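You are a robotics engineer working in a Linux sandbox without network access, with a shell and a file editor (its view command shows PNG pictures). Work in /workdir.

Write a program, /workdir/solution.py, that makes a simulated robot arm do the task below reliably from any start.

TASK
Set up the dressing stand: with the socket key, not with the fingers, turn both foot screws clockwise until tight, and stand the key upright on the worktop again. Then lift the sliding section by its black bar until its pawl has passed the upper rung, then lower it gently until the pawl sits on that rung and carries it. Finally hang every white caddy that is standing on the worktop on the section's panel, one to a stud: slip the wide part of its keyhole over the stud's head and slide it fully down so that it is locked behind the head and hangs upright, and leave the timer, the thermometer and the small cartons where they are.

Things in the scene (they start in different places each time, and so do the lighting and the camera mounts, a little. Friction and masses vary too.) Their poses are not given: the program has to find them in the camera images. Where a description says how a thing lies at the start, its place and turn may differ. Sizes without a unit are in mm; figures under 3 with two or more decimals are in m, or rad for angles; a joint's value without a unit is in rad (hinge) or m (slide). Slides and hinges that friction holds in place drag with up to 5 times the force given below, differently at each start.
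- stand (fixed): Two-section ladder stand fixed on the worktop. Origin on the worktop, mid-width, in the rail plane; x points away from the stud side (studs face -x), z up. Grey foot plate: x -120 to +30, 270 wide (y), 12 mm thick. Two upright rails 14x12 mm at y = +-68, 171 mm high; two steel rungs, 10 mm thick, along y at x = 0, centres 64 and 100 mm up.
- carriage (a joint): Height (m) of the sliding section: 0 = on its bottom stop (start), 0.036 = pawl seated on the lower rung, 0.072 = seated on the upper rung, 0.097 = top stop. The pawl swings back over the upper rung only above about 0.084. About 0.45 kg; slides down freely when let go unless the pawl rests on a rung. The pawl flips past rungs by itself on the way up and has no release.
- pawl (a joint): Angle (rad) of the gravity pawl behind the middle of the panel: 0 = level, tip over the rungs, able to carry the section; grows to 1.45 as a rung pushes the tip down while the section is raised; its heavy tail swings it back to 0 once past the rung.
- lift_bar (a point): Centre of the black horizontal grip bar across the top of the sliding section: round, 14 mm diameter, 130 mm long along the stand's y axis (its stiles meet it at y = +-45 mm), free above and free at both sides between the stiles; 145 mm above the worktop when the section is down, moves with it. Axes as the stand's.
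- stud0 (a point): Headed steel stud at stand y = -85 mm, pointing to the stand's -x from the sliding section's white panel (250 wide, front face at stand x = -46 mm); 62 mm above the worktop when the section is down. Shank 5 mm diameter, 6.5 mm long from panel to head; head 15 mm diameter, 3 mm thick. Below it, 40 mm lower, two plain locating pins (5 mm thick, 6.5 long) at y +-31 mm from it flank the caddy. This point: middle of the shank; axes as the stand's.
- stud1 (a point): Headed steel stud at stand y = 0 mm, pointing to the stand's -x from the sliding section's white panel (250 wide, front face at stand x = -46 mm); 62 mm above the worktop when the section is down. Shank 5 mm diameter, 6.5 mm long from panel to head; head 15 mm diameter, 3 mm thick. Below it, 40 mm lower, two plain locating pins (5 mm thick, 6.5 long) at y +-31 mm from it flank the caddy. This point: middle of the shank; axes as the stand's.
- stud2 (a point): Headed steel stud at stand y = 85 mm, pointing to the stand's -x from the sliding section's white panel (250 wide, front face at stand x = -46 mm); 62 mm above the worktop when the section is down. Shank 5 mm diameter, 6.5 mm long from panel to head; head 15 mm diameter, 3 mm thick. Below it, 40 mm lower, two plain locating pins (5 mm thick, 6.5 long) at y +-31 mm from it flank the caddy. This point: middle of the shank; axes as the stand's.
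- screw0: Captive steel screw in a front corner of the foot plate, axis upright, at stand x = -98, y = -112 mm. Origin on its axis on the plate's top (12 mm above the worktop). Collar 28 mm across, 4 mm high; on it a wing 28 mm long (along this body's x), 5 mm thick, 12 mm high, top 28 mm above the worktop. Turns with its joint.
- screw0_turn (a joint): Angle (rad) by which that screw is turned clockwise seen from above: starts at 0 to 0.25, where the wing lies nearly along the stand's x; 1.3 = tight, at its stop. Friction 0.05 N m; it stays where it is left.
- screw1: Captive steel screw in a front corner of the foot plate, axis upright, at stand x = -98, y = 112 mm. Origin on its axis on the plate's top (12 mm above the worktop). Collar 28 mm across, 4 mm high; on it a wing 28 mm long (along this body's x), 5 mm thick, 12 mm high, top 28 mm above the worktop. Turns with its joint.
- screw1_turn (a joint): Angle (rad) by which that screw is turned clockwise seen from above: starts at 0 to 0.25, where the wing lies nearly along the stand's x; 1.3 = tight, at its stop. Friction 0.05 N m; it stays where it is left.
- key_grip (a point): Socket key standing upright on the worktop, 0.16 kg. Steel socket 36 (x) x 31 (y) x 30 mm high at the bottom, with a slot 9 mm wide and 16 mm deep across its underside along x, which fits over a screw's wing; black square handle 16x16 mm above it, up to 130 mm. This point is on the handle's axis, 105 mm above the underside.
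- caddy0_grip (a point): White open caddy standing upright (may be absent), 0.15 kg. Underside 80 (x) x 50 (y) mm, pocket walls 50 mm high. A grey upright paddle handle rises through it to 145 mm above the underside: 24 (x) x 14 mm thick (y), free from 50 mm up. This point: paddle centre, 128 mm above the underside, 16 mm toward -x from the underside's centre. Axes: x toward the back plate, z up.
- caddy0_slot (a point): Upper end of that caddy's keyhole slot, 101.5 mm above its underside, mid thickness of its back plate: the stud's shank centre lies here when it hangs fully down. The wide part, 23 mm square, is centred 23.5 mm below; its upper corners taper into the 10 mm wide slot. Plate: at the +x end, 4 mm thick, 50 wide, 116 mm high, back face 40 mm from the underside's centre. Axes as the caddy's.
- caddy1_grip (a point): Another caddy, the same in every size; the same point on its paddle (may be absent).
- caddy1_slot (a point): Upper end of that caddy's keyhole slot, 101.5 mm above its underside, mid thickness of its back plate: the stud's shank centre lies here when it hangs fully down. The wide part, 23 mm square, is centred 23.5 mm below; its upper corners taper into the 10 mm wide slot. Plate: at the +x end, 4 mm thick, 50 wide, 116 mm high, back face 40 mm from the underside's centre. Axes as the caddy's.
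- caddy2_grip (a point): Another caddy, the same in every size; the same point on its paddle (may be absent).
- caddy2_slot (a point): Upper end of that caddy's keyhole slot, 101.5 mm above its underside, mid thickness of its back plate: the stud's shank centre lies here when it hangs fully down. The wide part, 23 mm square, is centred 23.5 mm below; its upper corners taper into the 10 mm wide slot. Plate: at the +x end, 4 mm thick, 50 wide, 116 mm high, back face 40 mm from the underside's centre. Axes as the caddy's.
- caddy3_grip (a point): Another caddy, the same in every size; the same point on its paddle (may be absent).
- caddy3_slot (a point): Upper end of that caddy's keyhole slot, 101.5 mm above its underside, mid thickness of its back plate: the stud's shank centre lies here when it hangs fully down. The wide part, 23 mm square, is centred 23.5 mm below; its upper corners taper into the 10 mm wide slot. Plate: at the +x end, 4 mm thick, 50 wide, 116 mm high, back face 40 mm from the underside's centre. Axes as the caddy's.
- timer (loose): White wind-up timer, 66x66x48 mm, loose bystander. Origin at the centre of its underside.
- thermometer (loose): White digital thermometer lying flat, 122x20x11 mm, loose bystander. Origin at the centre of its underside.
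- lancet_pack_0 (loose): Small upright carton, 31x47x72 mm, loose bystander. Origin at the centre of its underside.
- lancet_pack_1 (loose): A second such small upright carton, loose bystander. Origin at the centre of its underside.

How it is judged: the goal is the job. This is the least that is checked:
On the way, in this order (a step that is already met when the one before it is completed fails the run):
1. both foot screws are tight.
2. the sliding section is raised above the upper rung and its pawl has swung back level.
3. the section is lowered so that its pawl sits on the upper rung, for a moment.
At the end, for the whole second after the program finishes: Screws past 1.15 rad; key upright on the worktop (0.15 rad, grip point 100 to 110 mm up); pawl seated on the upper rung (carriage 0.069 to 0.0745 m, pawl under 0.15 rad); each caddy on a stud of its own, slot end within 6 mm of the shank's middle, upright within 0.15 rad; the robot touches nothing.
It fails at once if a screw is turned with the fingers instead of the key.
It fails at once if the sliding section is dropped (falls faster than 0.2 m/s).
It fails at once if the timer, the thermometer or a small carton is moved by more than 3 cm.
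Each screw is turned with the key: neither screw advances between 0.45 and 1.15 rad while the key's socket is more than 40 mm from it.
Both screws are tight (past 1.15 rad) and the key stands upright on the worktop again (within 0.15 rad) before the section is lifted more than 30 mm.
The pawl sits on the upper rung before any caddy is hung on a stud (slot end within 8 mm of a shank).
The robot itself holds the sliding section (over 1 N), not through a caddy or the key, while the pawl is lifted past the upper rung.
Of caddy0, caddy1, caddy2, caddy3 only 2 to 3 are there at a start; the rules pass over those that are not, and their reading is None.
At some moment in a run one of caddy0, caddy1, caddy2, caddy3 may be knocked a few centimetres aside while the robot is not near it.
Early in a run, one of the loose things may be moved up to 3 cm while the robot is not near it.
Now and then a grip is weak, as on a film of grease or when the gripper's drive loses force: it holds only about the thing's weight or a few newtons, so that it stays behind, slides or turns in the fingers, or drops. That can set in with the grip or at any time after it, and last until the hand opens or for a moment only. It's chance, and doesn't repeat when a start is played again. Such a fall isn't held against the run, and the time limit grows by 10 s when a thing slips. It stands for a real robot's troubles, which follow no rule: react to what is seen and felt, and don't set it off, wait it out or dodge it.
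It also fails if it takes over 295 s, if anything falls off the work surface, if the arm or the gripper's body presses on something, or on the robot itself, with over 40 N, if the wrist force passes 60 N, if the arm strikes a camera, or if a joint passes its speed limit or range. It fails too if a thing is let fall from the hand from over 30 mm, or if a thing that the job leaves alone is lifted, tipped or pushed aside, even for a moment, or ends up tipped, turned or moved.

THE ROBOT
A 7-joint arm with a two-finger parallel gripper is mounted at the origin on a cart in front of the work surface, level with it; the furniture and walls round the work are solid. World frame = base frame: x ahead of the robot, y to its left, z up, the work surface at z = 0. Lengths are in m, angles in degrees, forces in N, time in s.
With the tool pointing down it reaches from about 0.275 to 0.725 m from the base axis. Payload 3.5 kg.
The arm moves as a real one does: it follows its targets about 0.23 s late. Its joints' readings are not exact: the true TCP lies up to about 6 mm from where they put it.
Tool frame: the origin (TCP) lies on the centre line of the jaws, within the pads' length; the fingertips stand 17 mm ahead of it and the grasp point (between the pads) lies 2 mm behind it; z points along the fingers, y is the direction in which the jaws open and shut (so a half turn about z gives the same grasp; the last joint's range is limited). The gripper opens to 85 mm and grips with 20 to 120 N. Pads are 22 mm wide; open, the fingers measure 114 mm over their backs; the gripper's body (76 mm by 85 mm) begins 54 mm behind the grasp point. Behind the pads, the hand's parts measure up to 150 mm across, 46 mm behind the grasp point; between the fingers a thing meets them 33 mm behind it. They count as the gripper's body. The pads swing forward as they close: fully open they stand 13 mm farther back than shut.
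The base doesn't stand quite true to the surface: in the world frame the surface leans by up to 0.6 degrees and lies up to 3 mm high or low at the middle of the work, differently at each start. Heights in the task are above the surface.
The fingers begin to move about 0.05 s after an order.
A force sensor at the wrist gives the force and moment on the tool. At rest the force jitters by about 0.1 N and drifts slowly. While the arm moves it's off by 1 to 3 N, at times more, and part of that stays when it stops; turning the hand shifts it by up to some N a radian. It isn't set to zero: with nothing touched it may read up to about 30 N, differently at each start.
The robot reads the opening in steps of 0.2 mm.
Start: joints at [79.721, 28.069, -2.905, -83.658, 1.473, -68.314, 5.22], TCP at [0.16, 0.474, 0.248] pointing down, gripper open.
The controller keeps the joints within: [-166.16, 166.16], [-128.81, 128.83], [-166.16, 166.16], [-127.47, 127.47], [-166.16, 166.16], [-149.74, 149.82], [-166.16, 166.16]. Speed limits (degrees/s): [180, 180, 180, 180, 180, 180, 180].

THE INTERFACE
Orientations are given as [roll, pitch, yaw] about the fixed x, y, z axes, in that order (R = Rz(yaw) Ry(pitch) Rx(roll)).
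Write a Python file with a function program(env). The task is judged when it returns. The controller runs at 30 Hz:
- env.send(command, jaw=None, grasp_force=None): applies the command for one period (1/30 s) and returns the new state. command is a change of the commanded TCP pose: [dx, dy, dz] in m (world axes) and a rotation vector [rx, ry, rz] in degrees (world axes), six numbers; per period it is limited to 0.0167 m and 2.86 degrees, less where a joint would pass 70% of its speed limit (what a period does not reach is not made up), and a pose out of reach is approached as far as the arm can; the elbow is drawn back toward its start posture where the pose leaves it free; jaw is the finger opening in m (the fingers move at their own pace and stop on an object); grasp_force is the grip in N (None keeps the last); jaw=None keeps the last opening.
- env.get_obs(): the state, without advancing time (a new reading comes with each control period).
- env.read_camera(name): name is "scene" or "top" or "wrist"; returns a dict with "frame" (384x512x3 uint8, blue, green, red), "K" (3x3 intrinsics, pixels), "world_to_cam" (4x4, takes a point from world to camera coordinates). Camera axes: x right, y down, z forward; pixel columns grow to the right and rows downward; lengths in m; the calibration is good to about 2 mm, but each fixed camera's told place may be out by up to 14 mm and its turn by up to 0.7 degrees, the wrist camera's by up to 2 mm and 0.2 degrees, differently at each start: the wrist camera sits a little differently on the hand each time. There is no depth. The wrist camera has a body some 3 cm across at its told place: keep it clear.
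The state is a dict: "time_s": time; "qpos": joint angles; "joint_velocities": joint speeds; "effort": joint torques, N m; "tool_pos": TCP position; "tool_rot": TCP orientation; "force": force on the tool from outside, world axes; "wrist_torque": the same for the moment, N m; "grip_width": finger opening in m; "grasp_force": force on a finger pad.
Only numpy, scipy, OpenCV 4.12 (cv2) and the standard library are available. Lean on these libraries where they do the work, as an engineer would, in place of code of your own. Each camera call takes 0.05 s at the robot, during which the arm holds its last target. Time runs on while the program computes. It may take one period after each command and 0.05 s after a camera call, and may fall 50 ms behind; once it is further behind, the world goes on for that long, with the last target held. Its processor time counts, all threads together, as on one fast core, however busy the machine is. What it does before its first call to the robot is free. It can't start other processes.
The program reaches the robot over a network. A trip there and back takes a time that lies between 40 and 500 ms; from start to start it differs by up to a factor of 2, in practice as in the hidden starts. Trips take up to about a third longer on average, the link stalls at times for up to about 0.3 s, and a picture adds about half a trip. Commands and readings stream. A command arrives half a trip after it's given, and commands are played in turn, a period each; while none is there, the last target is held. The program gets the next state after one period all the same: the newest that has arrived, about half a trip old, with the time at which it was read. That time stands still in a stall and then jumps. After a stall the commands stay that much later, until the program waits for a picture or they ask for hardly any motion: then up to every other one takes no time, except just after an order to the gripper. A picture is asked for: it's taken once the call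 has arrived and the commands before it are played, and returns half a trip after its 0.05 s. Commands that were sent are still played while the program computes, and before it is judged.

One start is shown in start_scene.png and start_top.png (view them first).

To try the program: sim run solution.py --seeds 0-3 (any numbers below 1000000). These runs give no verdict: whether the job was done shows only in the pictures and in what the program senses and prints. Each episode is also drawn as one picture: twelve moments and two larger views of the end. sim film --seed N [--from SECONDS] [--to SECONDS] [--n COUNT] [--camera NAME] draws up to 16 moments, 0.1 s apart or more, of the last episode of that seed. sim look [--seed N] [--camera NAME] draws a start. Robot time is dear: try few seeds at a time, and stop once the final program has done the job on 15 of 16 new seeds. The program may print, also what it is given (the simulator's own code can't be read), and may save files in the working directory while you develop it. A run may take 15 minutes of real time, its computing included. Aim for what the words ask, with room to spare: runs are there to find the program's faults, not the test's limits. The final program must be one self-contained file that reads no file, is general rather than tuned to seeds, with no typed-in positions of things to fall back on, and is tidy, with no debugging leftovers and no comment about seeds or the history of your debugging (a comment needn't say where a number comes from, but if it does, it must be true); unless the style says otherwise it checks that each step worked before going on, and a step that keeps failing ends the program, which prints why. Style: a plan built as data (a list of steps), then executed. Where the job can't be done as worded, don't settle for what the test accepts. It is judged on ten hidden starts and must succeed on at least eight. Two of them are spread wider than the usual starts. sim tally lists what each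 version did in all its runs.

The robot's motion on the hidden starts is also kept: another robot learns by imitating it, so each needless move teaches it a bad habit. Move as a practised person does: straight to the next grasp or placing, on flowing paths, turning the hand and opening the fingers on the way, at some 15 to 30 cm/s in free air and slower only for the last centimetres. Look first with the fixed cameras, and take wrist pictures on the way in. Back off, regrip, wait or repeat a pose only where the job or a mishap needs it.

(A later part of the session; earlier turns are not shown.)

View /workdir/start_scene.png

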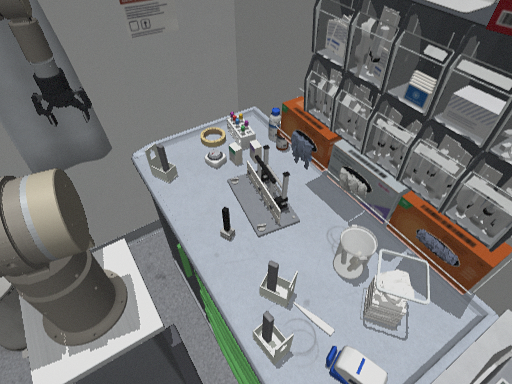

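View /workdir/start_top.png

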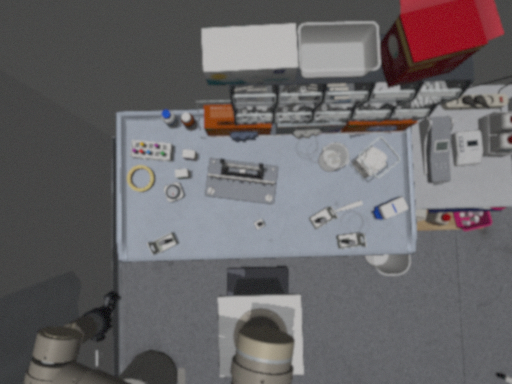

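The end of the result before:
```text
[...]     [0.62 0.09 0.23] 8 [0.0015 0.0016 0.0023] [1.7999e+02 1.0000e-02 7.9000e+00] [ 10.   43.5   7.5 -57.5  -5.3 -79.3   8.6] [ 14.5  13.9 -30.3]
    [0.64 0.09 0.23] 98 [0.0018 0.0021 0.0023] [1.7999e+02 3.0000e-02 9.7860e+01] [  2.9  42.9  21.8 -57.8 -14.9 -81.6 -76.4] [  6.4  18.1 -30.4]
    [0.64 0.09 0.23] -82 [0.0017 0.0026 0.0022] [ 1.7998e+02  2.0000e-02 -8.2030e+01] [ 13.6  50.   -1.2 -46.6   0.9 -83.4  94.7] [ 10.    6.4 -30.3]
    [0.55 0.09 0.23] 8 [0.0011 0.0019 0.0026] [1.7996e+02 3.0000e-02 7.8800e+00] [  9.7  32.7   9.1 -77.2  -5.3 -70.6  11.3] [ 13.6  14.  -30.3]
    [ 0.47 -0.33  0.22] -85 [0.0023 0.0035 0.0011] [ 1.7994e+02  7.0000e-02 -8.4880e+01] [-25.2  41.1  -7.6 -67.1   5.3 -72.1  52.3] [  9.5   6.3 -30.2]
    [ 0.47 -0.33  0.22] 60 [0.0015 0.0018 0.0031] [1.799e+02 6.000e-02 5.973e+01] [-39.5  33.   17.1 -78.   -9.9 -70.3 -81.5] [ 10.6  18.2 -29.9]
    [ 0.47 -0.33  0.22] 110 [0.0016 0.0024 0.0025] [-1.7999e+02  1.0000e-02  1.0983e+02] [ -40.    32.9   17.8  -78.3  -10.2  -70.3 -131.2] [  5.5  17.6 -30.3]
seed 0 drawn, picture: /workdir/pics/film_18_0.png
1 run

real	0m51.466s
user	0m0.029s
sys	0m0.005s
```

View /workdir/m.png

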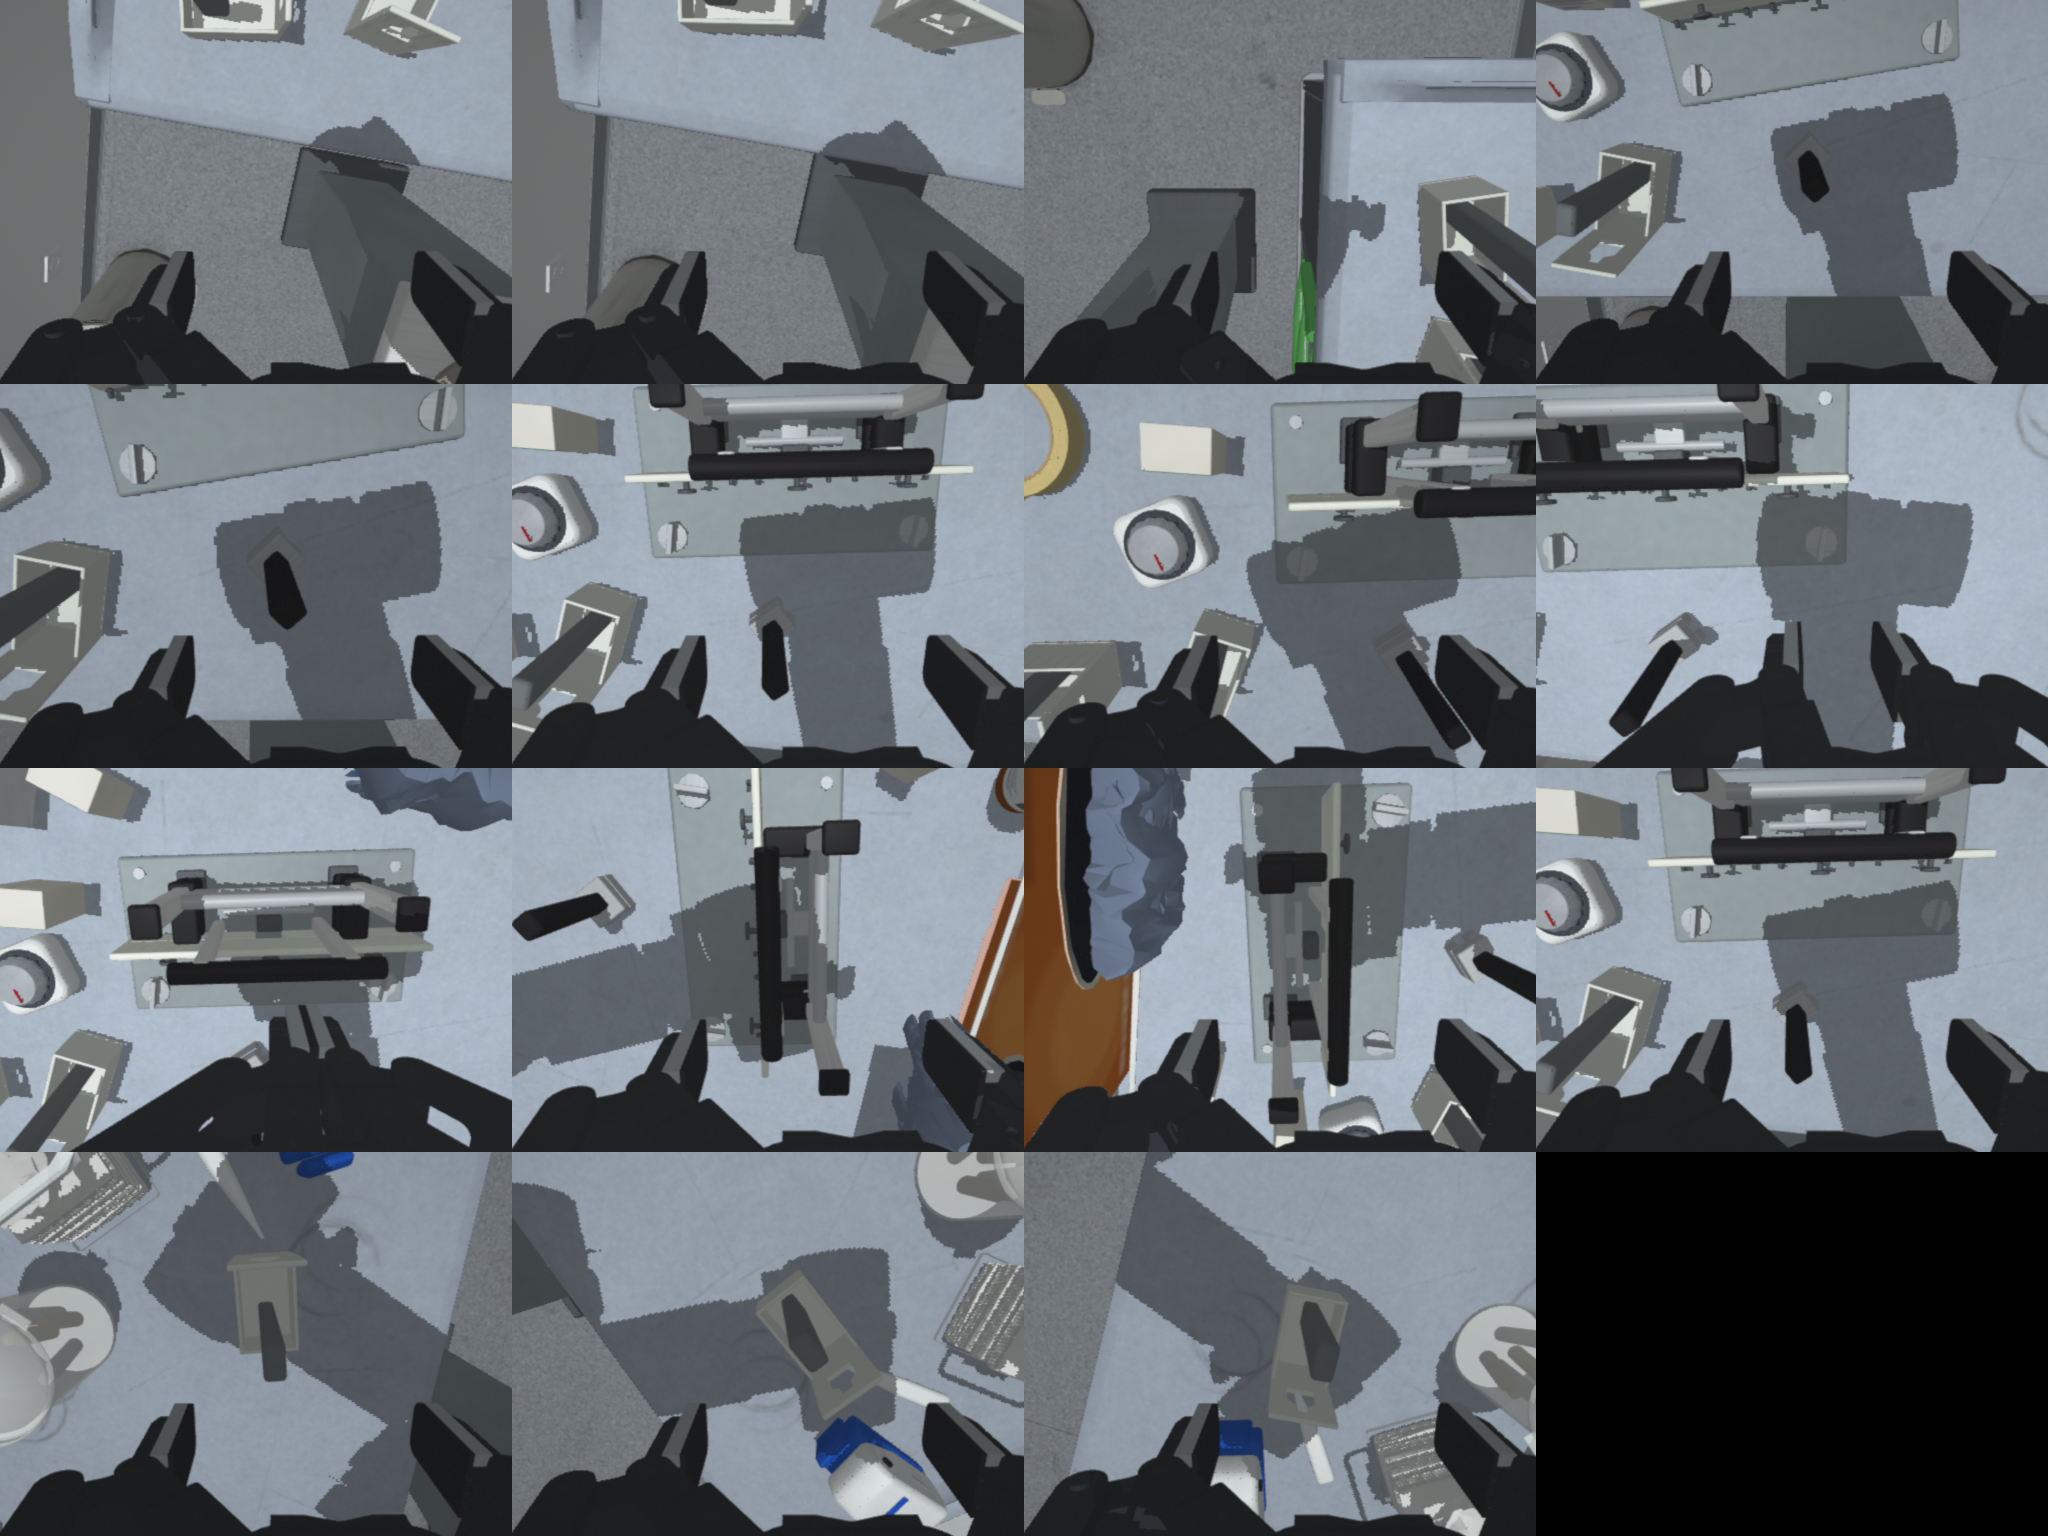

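```bash
cd /workdir; cat > an.py <<'E'
import pickle,cv2,numpy as np
from scipy.spatial.transform import Rotation as Rot
np.set_printoptions(precision=4,suppress=True,linewidth=160)
log,pics=pickle.load(open('/workdir/d/ex0.pkl','rb'))
for c,o in pics:
    T=np.eye(4);T[:3,:3]=Rot.from_euler('xyz',o['tool_rot'],degrees=True).as_matrix();T[:3,3]=o['tool_pos']
    M=np.linalg.inv(T)@np.linalg.inv(c['world_to_cam'])
    print(M[:3,3]*1000,Rot.from_matrix(M[:3,:3]).as_euler('xyz',degrees=True),o['wrist_torque'],o['grip_width'])
for s in range(4):
    d=pickle.load(open(f'd/start{s}.pkl','rb'));c=d['wrist'];o=d['obs']
    T=np.eye(4);T[:3,:3]=Rot.from_euler('xyz',o['tool_rot'],degrees=True).as_matrix();T[:3,3]=o['tool_pos']
    M=np.linalg.inv(T)@np.linalg.inv(c['world_to_cam'])
    print(M[:3,3]*1000,Rot.from_matrix(M[:3,:3]).as_euler('xyz',degrees=True))
for i in range(40,140): 
    p,y,o=log[i+110]; print(i,o['time_s'],p*1000,(o['tool_pos']-p-[.002,.0025,.002])*1000,o['force'],o['wrist_torque'])
ims=[cv2.resize(pics[i][0]['frame'],None,fx=2,fy=2,interpolation=cv2.INTER_CUBIC) for i in (4,6,8,9)]
ims=[(255*(i/255.)**.6).astype('uint8') for i in ims]
cv2.imwrite('m.png',np.vstack([np.hstack(ims[:2]),np.hstack(ims[2:])]))
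E
python3 an.py; python3 -c "import matplotlib"
```

View /workdir/m.png

```text
[  71.8184  -17.4442 -127.1957] [-16.077   -0.0202  89.9572] [ 0.1885 -0.4654 -0.1026] 0.085324
[  71.954   -17.3751 -128.1079] [-16.0221  -0.0967  89.9815] [ 0.1944 -0.4575 -0.1193] 0.085324
[  71.8166  -17.1593 -127.4332] [-16.0591  -0.0228  90.0002] [ 0.5429 -0.5098 -0.2001] 0.085324
[  72.1324  -17.502  -127.5282] [-16.0144  -0.0454  89.9647] [ 0.1612 -0.4173 -0.1017] 0.085324
[  72.0164  -17.355  -128.2018] [-15.993   -0.0681  89.9821] [ 0.1514 -0.4092 -0.1136] 0.085324
[  71.5821  -17.3584 -127.6651] [-16.0391  -0.0377  89.9639] [ 0.1702 -0.4464 -0.1173] 0.085324
[  71.8223  -16.7054 -127.5055] [-16.066   -0.0292  90.0179] [ 0.1701 -0.4365 -0.1187] 0.085324
[  71.8269  -17.541  -127.4966] [-16.0555  -0.0374  89.9871] [ 0.1557 -0.4473 -0.1179] 0.030046
[  71.8146  -16.8641 -127.4949] [-16.0532  -0.0312  90.0063] [ 0.1881 -0.4726 -0.1149] 0.0
[  71.8563  -17.2669 -127.4274] [-16.0609  -0.0325  89.9992] [ 0.5725 -0.5115 -0.1787] 0.084992
[  71.8741  -17.312  -127.3883] [-16.0594  -0.0291  89.9685] [ 0.2433 -0.0634  0.0796] 0.084992
[  71.566   -17.1765 -127.3005] [-16.0994  -0.0217  89.9956] [ 0.1846 -0.4461 -0.129 ] 0.084992
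[  71.7909  -17.3461 -127.3731] [-16.0765  -0.007   89.9653] [ 0.2515 -0.0636  0.0678] 0.084992
[  71.8959  -17.2365 -127.4456] [-16.0586  -0.0126  89.99  ] [ 0.3776 -0.5648 -0.1959] 0.084992
[  71.9765  -17.3338 -127.5009] [-16.0496  -0.0442  90.0095] [ 0.6172 -0.4881 -0.1723] 0.084992
[  71.9216  -17.2927 -127.4496] [-16.0534  -0.0347  89.9799]
[  71.9469  -17.2881 -127.4782] [-16.0493  -0.0351  89.9803]
[  71.9215  -17.2708 -127.4482] [-16.0537  -0.0344  89.9817]
[  71.9205  -17.2821 -127.4484] [-16.0537  -0.0343  89.9807]
40 5.5083 [278.1555 435.3201 192.4466] [-8.2549 14.0084 -2.1692] [  6.9608  18.2046 -30.31  ] [ 0.5588 -0.5263 -0.1952]
41 5.5417 [279.9698 432.0544 192.9909] [-9.7151 16.6898 -2.6155] [  7.0744  18.3527 -30.3117] [ 0.5514 -0.5204 -0.1896]
42 5.575 [281.944  428.5008 193.5832] [-11.1126  19.4587  -3.0948] [  6.9978  18.6017 -30.2517] [ 0.5815 -0.5089 -0.1827]
43 5.6 [284.0722 424.67   194.2217] [-12.6757  22.5259  -3.6537] [  6.9273  18.5743 -30.2363] [ 0.5759 -0.5356 -0.1855]
44 5.6333 [286.3485 420.5727 194.9045] [-14.0587  25.4056  -4.2265] [  7.0362  18.9851 -30.3324] [ 0.5803 -0.5358 -0.1875]
45 5.675 [288.7669 416.2196 195.6301] [-15.4673  27.6744  -4.8549] [  7.8777  18.6514 -30.1641] [ 0.5565 -0.5282 -0.1866]
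46 5.7 [291.3215 411.6212 196.3965] [-17.4547  30.797   -5.5123] [  7.197   18.4615 -30.4419] [ 0.5592 -0.5266 -0.1975]
47 5.7417 [294.0065 406.7883 197.2019] [-18.8486  32.8383  -5.8935] [  7.4405  18.7398 -29.9535] [ 0.5835 -0.5042 -0.1908]
48 5.775 [296.8158 401.7316 198.0447] [-20.2238  35.1089  -6.2458] [  7.2826  18.3867 -30.3354] [ 0.5777 -0.5204 -0.1912]
49 5.8083 [299.7435 396.4616 198.9231] [-21.3859  37.2156  -6.5189] [  7.7436  18.7394 -30.3079] [ 0.562  -0.5296 -0.1934]
50 5.8417 [302.7838 390.9891 199.8352] [-22.4347  39.2532  -6.7278] [  8.058   18.2453 -30.729 ] [ 0.5503 -0.5354 -0.1932]
51 5.875 [305.9307 385.3247 200.7792] [-23.4244  41.259   -6.8989] [  7.9636  18.1602 -30.0041] [ 0.5483 -0.5393 -0.1903]
52 5.9083 [309.1783 379.479  201.7535] [-24.3676  43.2281  -7.0723] [  8.0949  18.3314 -30.1155] [ 0.5452 -0.5458 -0.1848]
53 5.9417 [312.5207 373.4628 202.7562] [-25.2826  45.1178  -7.27  ] [  8.5868  18.7033 -30.0829] [ 0.537  -0.5357 -0.188 ]
54 5.975 [315.9519 367.2866 203.7856] [-26.1778  46.9188  -7.4923] [  8.3655  18.3413 -29.863 ] [ 0.5264 -0.5217 -0.194 ]
55 6.0 [319.466  360.9612 204.8398] [-27.7147  49.8068  -7.9325] [  8.9046  19.1513 -29.9396] [ 0.5242 -0.5315 -0.2008]
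56 6.0417 [323.0571 354.4973 205.9171] [-27.8735  50.2501  -7.9635] [  8.7962  18.4285 -30.0036] [ 0.5104 -0.5436 -0.1912]
57 6.075 [326.7192 347.9054 207.0158] [-28.6635  51.7796  -8.201 ] [  8.4025  19.2267 -30.1584] [ 0.5126 -0.5528 -0.2035]
58 6.1 [330.4466 341.1962 208.134 ] [-30.1606  54.557   -8.6538] [  8.8272  19.0713 -29.9913] [ 0.5097 -0.5433 -0.2071]
59 6.1417 [334.2331 334.3804 209.2699] [-30.1004  54.577   -8.6476] [  8.3212  18.7852 -30.0981] [ 0.4966 -0.5387 -0.204 ]
60 6.175 [338.073  327.4687 210.4219] [-30.7467  55.8473  -8.8477] [  8.4047  18.2757 -29.4219] [ 0.4861 -0.5595 -0.2   ]
61 6.2083 [341.9602 320.4716 211.5881] [-31.3488  57.0312  -9.0358] [  8.4657  18.0387 -30.082 ] [ 0.4616 -0.5724 -0.1842]
62 6.2417 [345.8889 313.4    212.7667] [-31.9048  58.1242  -9.2126] [  8.5696  18.3291 -30.184 ] [ 0.4803 -0.5491 -0.1975]
63 6.275 [349.8531 306.2644 213.9559] [-32.4141  59.1315  -9.3726] [  8.6246  18.33   -30.266 ] [ 0.4549 -0.5853 -0.1978]
64 6.3083 [353.847  299.0755 215.1541] [-32.8594  60.0679  -9.5256] [  8.7107  17.6952 -30.4476] [ 0.4666 -0.5362 -0.1957]
65 6.3417 [357.8645 291.8439 216.3593] [-33.2181  60.9649  -9.6628] [  9.2721  17.98   -30.0385] [ 0.4426 -0.5659 -0.1883]
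66 6.375 [361.8998 284.5804 217.5699] [-33.4881  61.8122  -9.788 ] [ 10.2301  18.0726 -30.6108] [ 0.4319 -0.5538 -0.2092]
67 6.4083 [365.9469 277.2955 218.7841] [-33.6648  62.609   -9.897 ] [  9.8563  18.1221 -30.4854] [ 0.4159 -0.5669 -0.1902]
68 6.4417 [370. 270. 220.] [-33.773   63.3286  -9.9841] [  9.9487  18.2557 -30.9223] [ 0.4215 -0.5742 -0.1879]
69 6.4667 [374.0531 262.7045 221.2159] [-34.9014  65.5537 -10.3342] [  9.8032  17.7076 -30.3685] [ 0.421  -0.5629 -0.1958]
70 6.5083 [378.1002 255.4196 222.4301] [-34.1409  64.1429 -10.0868] [  9.214   17.5018 -30.6874] [ 0.4012 -0.554  -0.1892]
71 6.5417 [382.1355 248.1561 223.6407] [-34.2915  64.3571 -10.1112] [ 10.0351  17.0974 -30.2712] [ 0.3858 -0.5576 -0.2051]
72 6.575 [386.153  240.9245 224.8459] [-34.3746  64.497  -10.1241] [ 10.3015  17.3853 -30.3255] [ 0.3748 -0.5522 -0.1814]
73 6.6083 [390.1469 233.7356 226.0441] [-34.392   64.5602 -10.1216] [ 10.7585  17.5    -30.485 ] [ 0.3581 -0.5487 -0.1839]
74 6.6417 [394.1111 226.6    227.2333] [-34.3626  64.5236 -10.1092] [ 11.7211  17.343  -30.0813] [ 0.3592 -0.5794 -0.1742]
75 6.6667 [398.0398 219.5284 228.4119] [-35.3603  66.1176 -10.44  ] [ 12.6081  17.4329 -30.2916] [ 0.3683 -0.5725 -0.185 ]
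76 6.7 [401.927  212.5313 229.5781] [-35.5337  65.6038 -10.6145] [ 13.0125  17.2616 -29.5285] [ 0.3453 -0.5642 -0.1974]
77 6.7417 [405.7669 205.6196 230.7301] [-34.9186  62.9569 -10.6854] [ 11.612   16.8741 -30.0231] [ 0.3293 -0.5397 -0.1894]
78 6.7667 [409.5534 198.8038 231.866 ] [-35.9849  64.1011 -11.1365] [ 11.7503  16.4409 -30.9384] [ 0.2992 -0.5423 -0.1706]
79 6.8083 [413.2808 192.0946 232.9842] [-34.8994  61.6564 -10.8943] [ 12.3888  16.069  -30.618 ] [ 0.3023 -0.5459 -0.1793]
80 6.8417 [416.9429 185.5027 234.0829] [-34.587   61.1023 -10.7388] [ 12.7022  16.3361 -29.9336] [ 0.2957 -0.5292 -0.1726]
81 6.875 [420.534  179.0388 235.1602] [-34.1546  60.5113 -10.4082] [ 12.8927  16.3235 -29.5754] [ 0.3089 -0.536  -0.1635]
82 6.9083 [424.0481 172.7134 236.2144] [-33.6265  59.8476  -9.9292] [ 11.9358  16.9249 -29.8338] [ 0.2785 -0.5364 -0.1639]
83 6.9417 [427.4793 166.5372 237.2438] [-33.0523  59.0555  -9.369 ] [ 12.6486  16.4562 -29.8704] [ 0.2565 -0.5263 -0.1614]
84 6.9667 [430.8217 160.521  238.2465] [-33.413   59.8651  -9.2107] [ 12.8057  16.1173 -30.002 ] [ 0.2739 -0.5326 -0.1535]
85 7.0083 [434.0693 154.6753 239.2208] [-31.8     57.085   -8.4798] [ 12.8972  15.7682 -29.6605] [ 0.2411 -0.5348 -0.1732]
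86 7.0333 [437.2162 149.0109 240.1648] [-32.1267  57.6081  -8.5457] [ 13.6272  15.1333 -29.9246] [ 0.2464 -0.5189 -0.1687]
87 7.075 [440.2565 143.5384 241.0769] [-30.5609  54.6337  -8.0826] [ 13.2186  15.659  -29.7026] [ 0.2425 -0.5307 -0.1588]
88 7.1 [443.1842 138.2684 241.9553] [-30.7656  54.9227  -8.1509] [ 13.5222  15.882  -29.6665] [ 0.2327 -0.5106 -0.1483]
89 7.1417 [445.9935 133.2117 242.7981] [-29.113   51.8121  -7.677 ] [ 13.1973  15.7831 -29.2368] [ 0.2322 -0.5112 -0.1513]
90 7.175 [448.6785 128.3788 243.6035] [-28.3012  50.2496  -7.454 ] [ 13.1002  15.657  -29.957 ] [ 0.2128 -0.5035 -0.1447]
91 7.2083 [451.2331 123.7804 244.3699] [-27.4322  48.5837  -7.2079] [ 13.347   15.208  -30.0988] [ 0.2185 -0.504  -0.1334]
92 7.2333 [453.6515 119.4273 245.0955] [-27.3317  48.3384  -7.1798] [ 13.6585  15.8558 -30.5836] [ 0.1947 -0.512  -0.1423]
93 7.2667 [455.9278 115.33   245.7783] [-26.327   46.4404  -6.8784] [ 13.2845  15.3462 -30.3724] [ 0.2056 -0.4925 -0.1377]
94 7.3083 [458.056  111.4992 246.4168] [-24.4853  43.011   -6.3259] [ 14.0378  14.7981 -30.2188] [ 0.1861 -0.4809 -0.1382]
95 7.3417 [460.0302 107.9456 247.0091] [-23.3979  40.9589  -6.0011] [ 14.8061  14.0314 -30.1123] [ 0.1834 -0.478  -0.1364]
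96 7.3667 [461.8445 104.6799 247.5534] [-22.9879  40.1415  -5.8798] [ 14.2819  14.472  -30.0978] [ 0.1906 -0.483  -0.147 ]
97 7.4083 [463.493  101.7126 248.0479] [-21.0662  36.5551  -5.3056] [ 13.6604  14.6771 -30.0384] [ 0.1549 -0.483  -0.1312]
98 7.4417 [464.9697  99.0545 248.4909] [-19.8221  34.2104  -4.9334] [ 13.6531  14.7485 -30.6073] [ 0.1548 -0.4755 -0.1194]
99 7.475 [466.2687  96.7163 248.8806] [-18.5229  31.767   -4.5481] [ 13.9256  14.2815 -30.2048] [ 0.168  -0.4579 -0.1137]
100 7.5 [467.3842  94.7085 249.2152] [-17.7731  30.3391  -4.326 ] [ 14.0585  13.961  -30.0329] [ 0.1676 -0.4698 -0.1218]
101 7.5417 [468.3101  93.0419 249.493 ] [-15.7595  26.5824  -3.7265] [ 14.3547  14.1266 -30.5166] [ 0.1654 -0.4626 -0.1277]
102 7.5667 [469.0405  91.727  249.7122] [-14.8313  24.8317  -3.4501] [ 14.4252  13.7531 -30.6973] [ 0.1641 -0.4569 -0.1105]
103 7.6083 [469.5696  90.7747 249.8709] [-12.7874  21.0146  -2.8255] [ 14.0841  13.3171 -30.6579] [ 0.1369 -0.4434 -0.1011]
104 7.6417 [469.8914  90.1954 249.9674] [-11.1605  18.1546  -2.3481] [ 14.1354  13.1284 -30.4058] [ 0.1499 -0.4571 -0.1187]
105 7.675 [470.  90. 250.] [-9.4541 15.1802 -1.8842] [ 13.7386  13.3542 -30.4265] [ 0.1581 -0.4417 -0.1167]
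106 7.7083 [470.  90. 250.] [-7.791  12.1955 -1.4275] [ 14.1823  13.7228 -30.4247] [ 0.1506 -0.4367 -0.0949]
107 7.7417 [470.  90. 250.] [-6.3071  9.4007 -0.9964] [ 14.2358  13.2462 -30.1442] [ 0.1385 -0.4535 -0.1013]
108 7.775 [470.  90. 250.] [-5.0446  7.0449 -0.6482] [ 14.3497  12.8856 -30.174 ] [ 0.1152 -0.4389 -0.0971]
109 7.8083 [470.  90. 250.] [-4.0238  5.3417 -0.4456] [ 14.7201  12.7234 -30.3463] [ 0.0985 -0.447  -0.1103]
110 7.8417 [470.  90. 250.] [-3.2592  4.2904 -0.3851] [ 14.5619  12.8644 -30.0793] [ 0.1292 -0.4503 -0.1158]
111 7.875 [470.  90. 250.] [-2.6601  3.5307 -0.3605] [ 14.4623  13.325  -30.1992] [ 0.1463 -0.438  -0.107 ]
112 7.9083 [470.  90. 250.] [-2.1428  2.8304 -0.2996] [ 14.316   13.4146 -30.0513] [ 0.1474 -0.4454 -0.094 ]
113 7.9417 [470.  90. 250.] [-1.7228  2.2037 -0.283 ] [ 14.265   13.0996 -30.021 ] [ 0.14   -0.4337 -0.1166]
114 7.975 [470.  90. 250.] [-1.4504  1.7175 -0.4429] [ 14.1153  12.8183 -30.2039] [ 0.1417 -0.4198 -0.0885]
115 8.0083 [470.  90. 250.] [-1.3057  1.3825 -0.7414] [ 14.0197  12.8145 -30.3311] [ 0.1514 -0.4051 -0.1035]
116 8.0333 [470.  90. 250.] [-1.1533  1.2299 -0.9303] [ 14.1015  12.8359 -30.5152] [ 0.1368 -0.4228 -0.1053]
117 8.075 [470.  90. 250.] [-0.8032  1.1077 -1.0098] [ 14.3954  13.3493 -30.5973] [ 0.1657 -0.435  -0.0956]
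118 8.1083 [470.  90. 250.] [-0.468   1.0563 -0.8033] [ 14.3211  13.0966 -30.4368] [ 0.1515 -0.4298 -0.0879]
119 8.1417 [470.  90. 250.] [-0.0791  1.0219 -0.4345] [ 14.1214  13.0481 -30.2382] [ 0.1554 -0.4255 -0.0972]
120 8.175 [470.  90. 250.] [ 0.2669  0.9781 -0.0357] [ 14.2784  13.2665 -30.186 ] [ 0.1576 -0.4267 -0.095 ]
121 8.2083 [470.  90. 250.] [0.4304 0.8987 0.2688] [ 14.2442  13.191  -29.9216] [ 0.1501 -0.4405 -0.0973]
122 8.2417 [470.  90. 250.] [0.3505 0.763  0.4094] [ 14.2042  13.0159 -29.9895] [ 0.1464 -0.4135 -0.1017]
123 8.2667 [470.  90. 250.] [0.2233 0.6551 0.4351] [ 14.2193  13.0929 -30.1819] [ 0.149  -0.415  -0.1056]
124 8.475 [470.      90.     248.6227] [-0.5599  0.1021  1.6625] [ 14.0894  12.878  -30.1251] [ 0.1469 -0.4131 -0.1075]
125 8.5083 [470.      90.     244.8148] [-0.4646  0.1076  5.4851] [ 14.222   13.1502 -30.2895] [ 0.1469 -0.4347 -0.0979]
126 8.5417 [470.      90.     239.0625] [-0.4092  0.1099 11.2481] [ 14.2976  13.035  -30.1989] [ 0.1583 -0.4289 -0.0986]
127 8.575 [470.      90.     231.8519] [-0.3833  0.0872 18.4663] [ 14.2005  12.9376 -30.2858] [ 0.1516 -0.4216 -0.0989]
128 8.6083 [470.     90.    223.669] [-0.3493  0.0461 26.6425] [ 14.1091  12.8645 -30.2031] [ 0.1601 -0.4165 -0.1094]
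129 8.6333 [470.  90. 215.] [-0.2717  0.0169 35.2546] [ 14.1394  12.7849 -30.2607] [ 0.1574 -0.4047 -0.0982]
130 8.675 [470.     90.    206.331] [ 0.0474  0.0206 43.4741] [ 14.2085  12.7819 -29.8468] [ 0.1505 -0.4118 -0.1031]
131 8.7083 [470.      90.     198.1481] [ 0.429   0.1081 50.7228] [ 14.2055  12.6718 -29.206 ] [ 0.147  -0.4183 -0.0981]
132 8.7333 [470.      90.     190.9375] [ 0.8014  0.1649 56.7769] [ 14.5809  13.1347 -28.8658] [ 0.1505 -0.4069 -0.1024]
133 8.775 [470.      90.     185.1852] [ 1.4955  0.1323 59.115 ] [ 15.3424  12.9705 -28.4324] [ 0.1599 -0.4264 -0.0909]
134 8.8083 [470.      90.     181.3773] [ 1.7458 -0.0623 58.4082] [ 14.5839  13.1401 -29.1103] [ 0.158  -0.4227 -0.1009]
135 8.8417 [470.  90. 180.] [ 1.7365 -0.3481 53.9783] [ 14.0533  12.8738 -29.6616] [ 0.121  -0.4125 -0.0933]
136 8.875 [470.  90. 180.] [ 1.5858 -0.4234 47.3994] [ 14.1109  12.8256 -30.4665] [ 0.1414 -0.4017 -0.0943]
137 8.9083 [470.  90. 180.] [ 1.3337 -0.3534 40.3875] [ 14.2309  12.4223 -29.7736] [ 0.1514 -0.4256 -0.0998]
138 8.9417 [470.  90. 180.] [ 0.999  -0.28   33.2248] [ 13.5426  12.5974 -30.5913] [ 0.1505 -0.4053 -0.0925]
139 8.9667 [470.  90. 180.] [ 0.6806 -0.2819 27.9878] [ 13.9592  12.2138 -30.1324] [ 0.1616 -0.4144 -0.0953]
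Traceback (most recent call last):
  File "<string>", line 1, in <module>
    import matplotlib
ModuleNotFoundError: No module named 'matplotlib'
```

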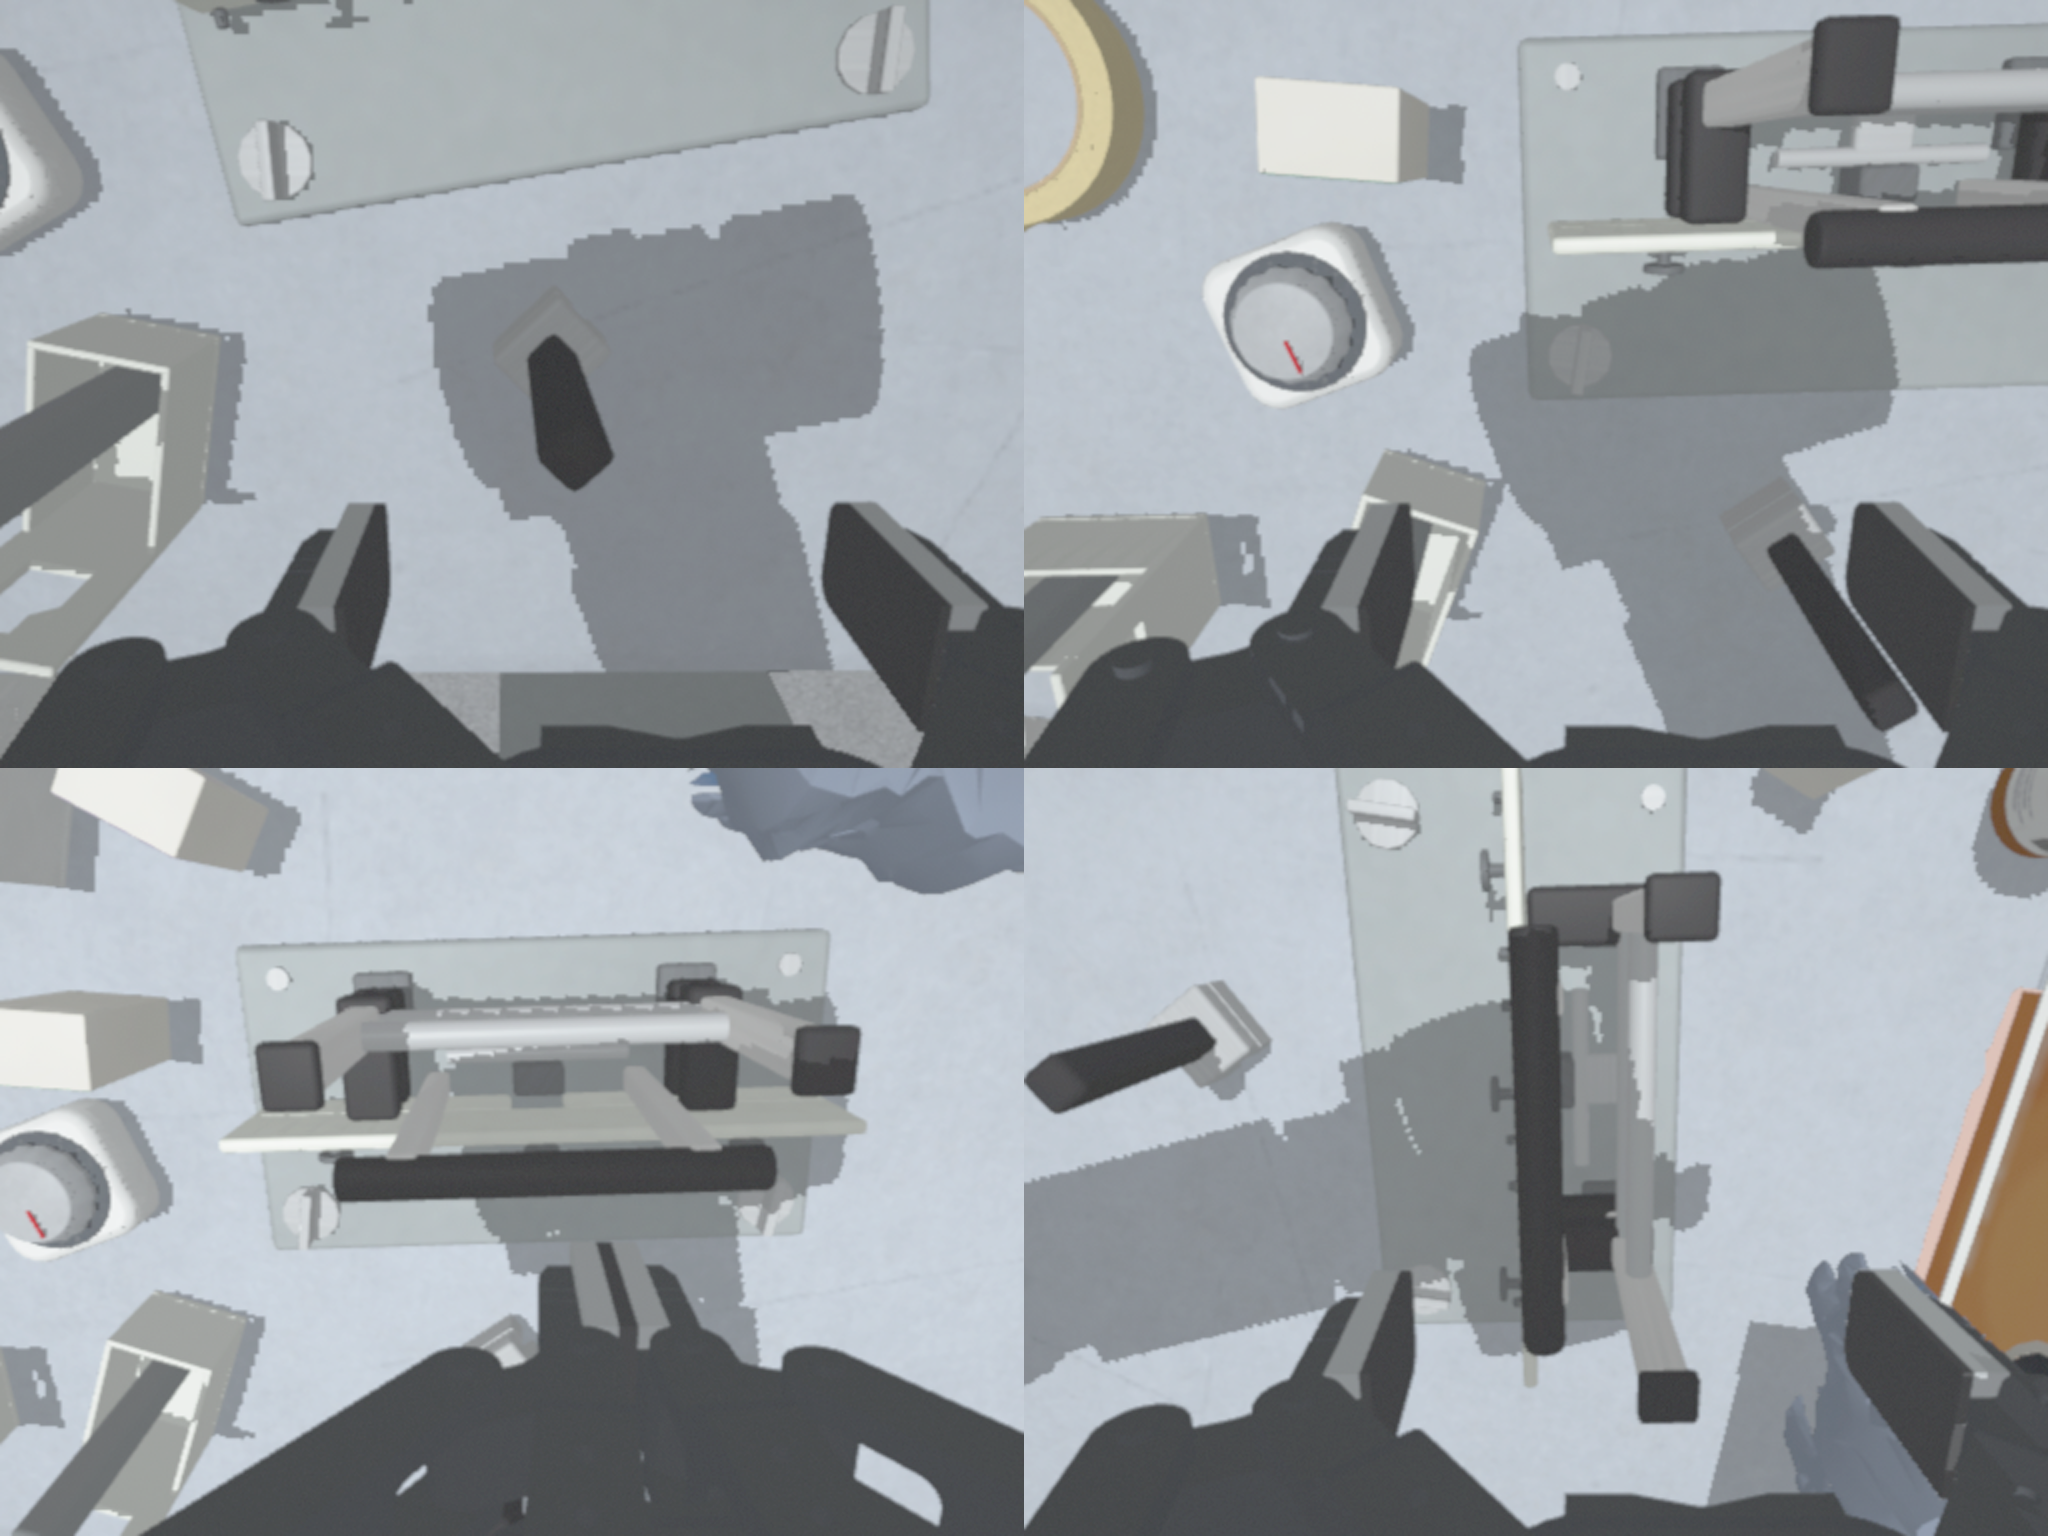

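```bash
cd /workdir; cat > an.py <<'E'
import pickle,cv2,numpy as np
log,pics=pickle.load(open('/workdir/d/ex0.pkl','rb'))
def crop(i,x,y,s=64,z=8):
    im=pics[i][0]['frame'][max(y-s//2,0):,max(x-s//2,0):][:s,:s].astype(float)
    im=(im-im.min())/(im.max()-im.min())
    return cv2.resize((255*im**.8).astype('uint8'),(512,512),interpolation=cv2.INTER_CUBIC)
ims=[crop(9,95,130),crop(7,140,252),crop(10,450,190),crop(4,275,168),crop(4,138,80),crop(4,438,32),crop(6,320,125),crop(12,265,160,150),
crop(3,90,210,160),crop(14,280,205,160),crop(8,190,160,140),crop(9,290,70,120)]
cv2.imwrite('m.png',np.vstack([np.hstack(ims[i:i+4]) for i in (0,4,8)]))
f=pics[4][0]['frame']
print(f[200:220,420:440].reshape(-1,3).std(0),f[200:220,420:440].reshape(-1,3).mean(0),f[130:150,340:360].reshape(-1,3).std(0),f[130:150,340:360].reshape(-1,3).mean(0))
print(f[200,255:275,1]); print(f[20:40,300,1])
E
python3 an.py
```

View /workdir/m.png

```text
[34.29172787 31.80803318 29.54759889] [142.68  132.655 123.88 ] [1.27335924 1.15477    1.1026077 ] [95.0325 88.8025 82.8525]
[88 89 90 90 88 89 88 88 88 86 68 32 22 21 20 21 23 22 21 22]
[140 140 140 140 141 141 141 141 141 141 141 141 141 141 141 141 141 142
 141 141]
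```

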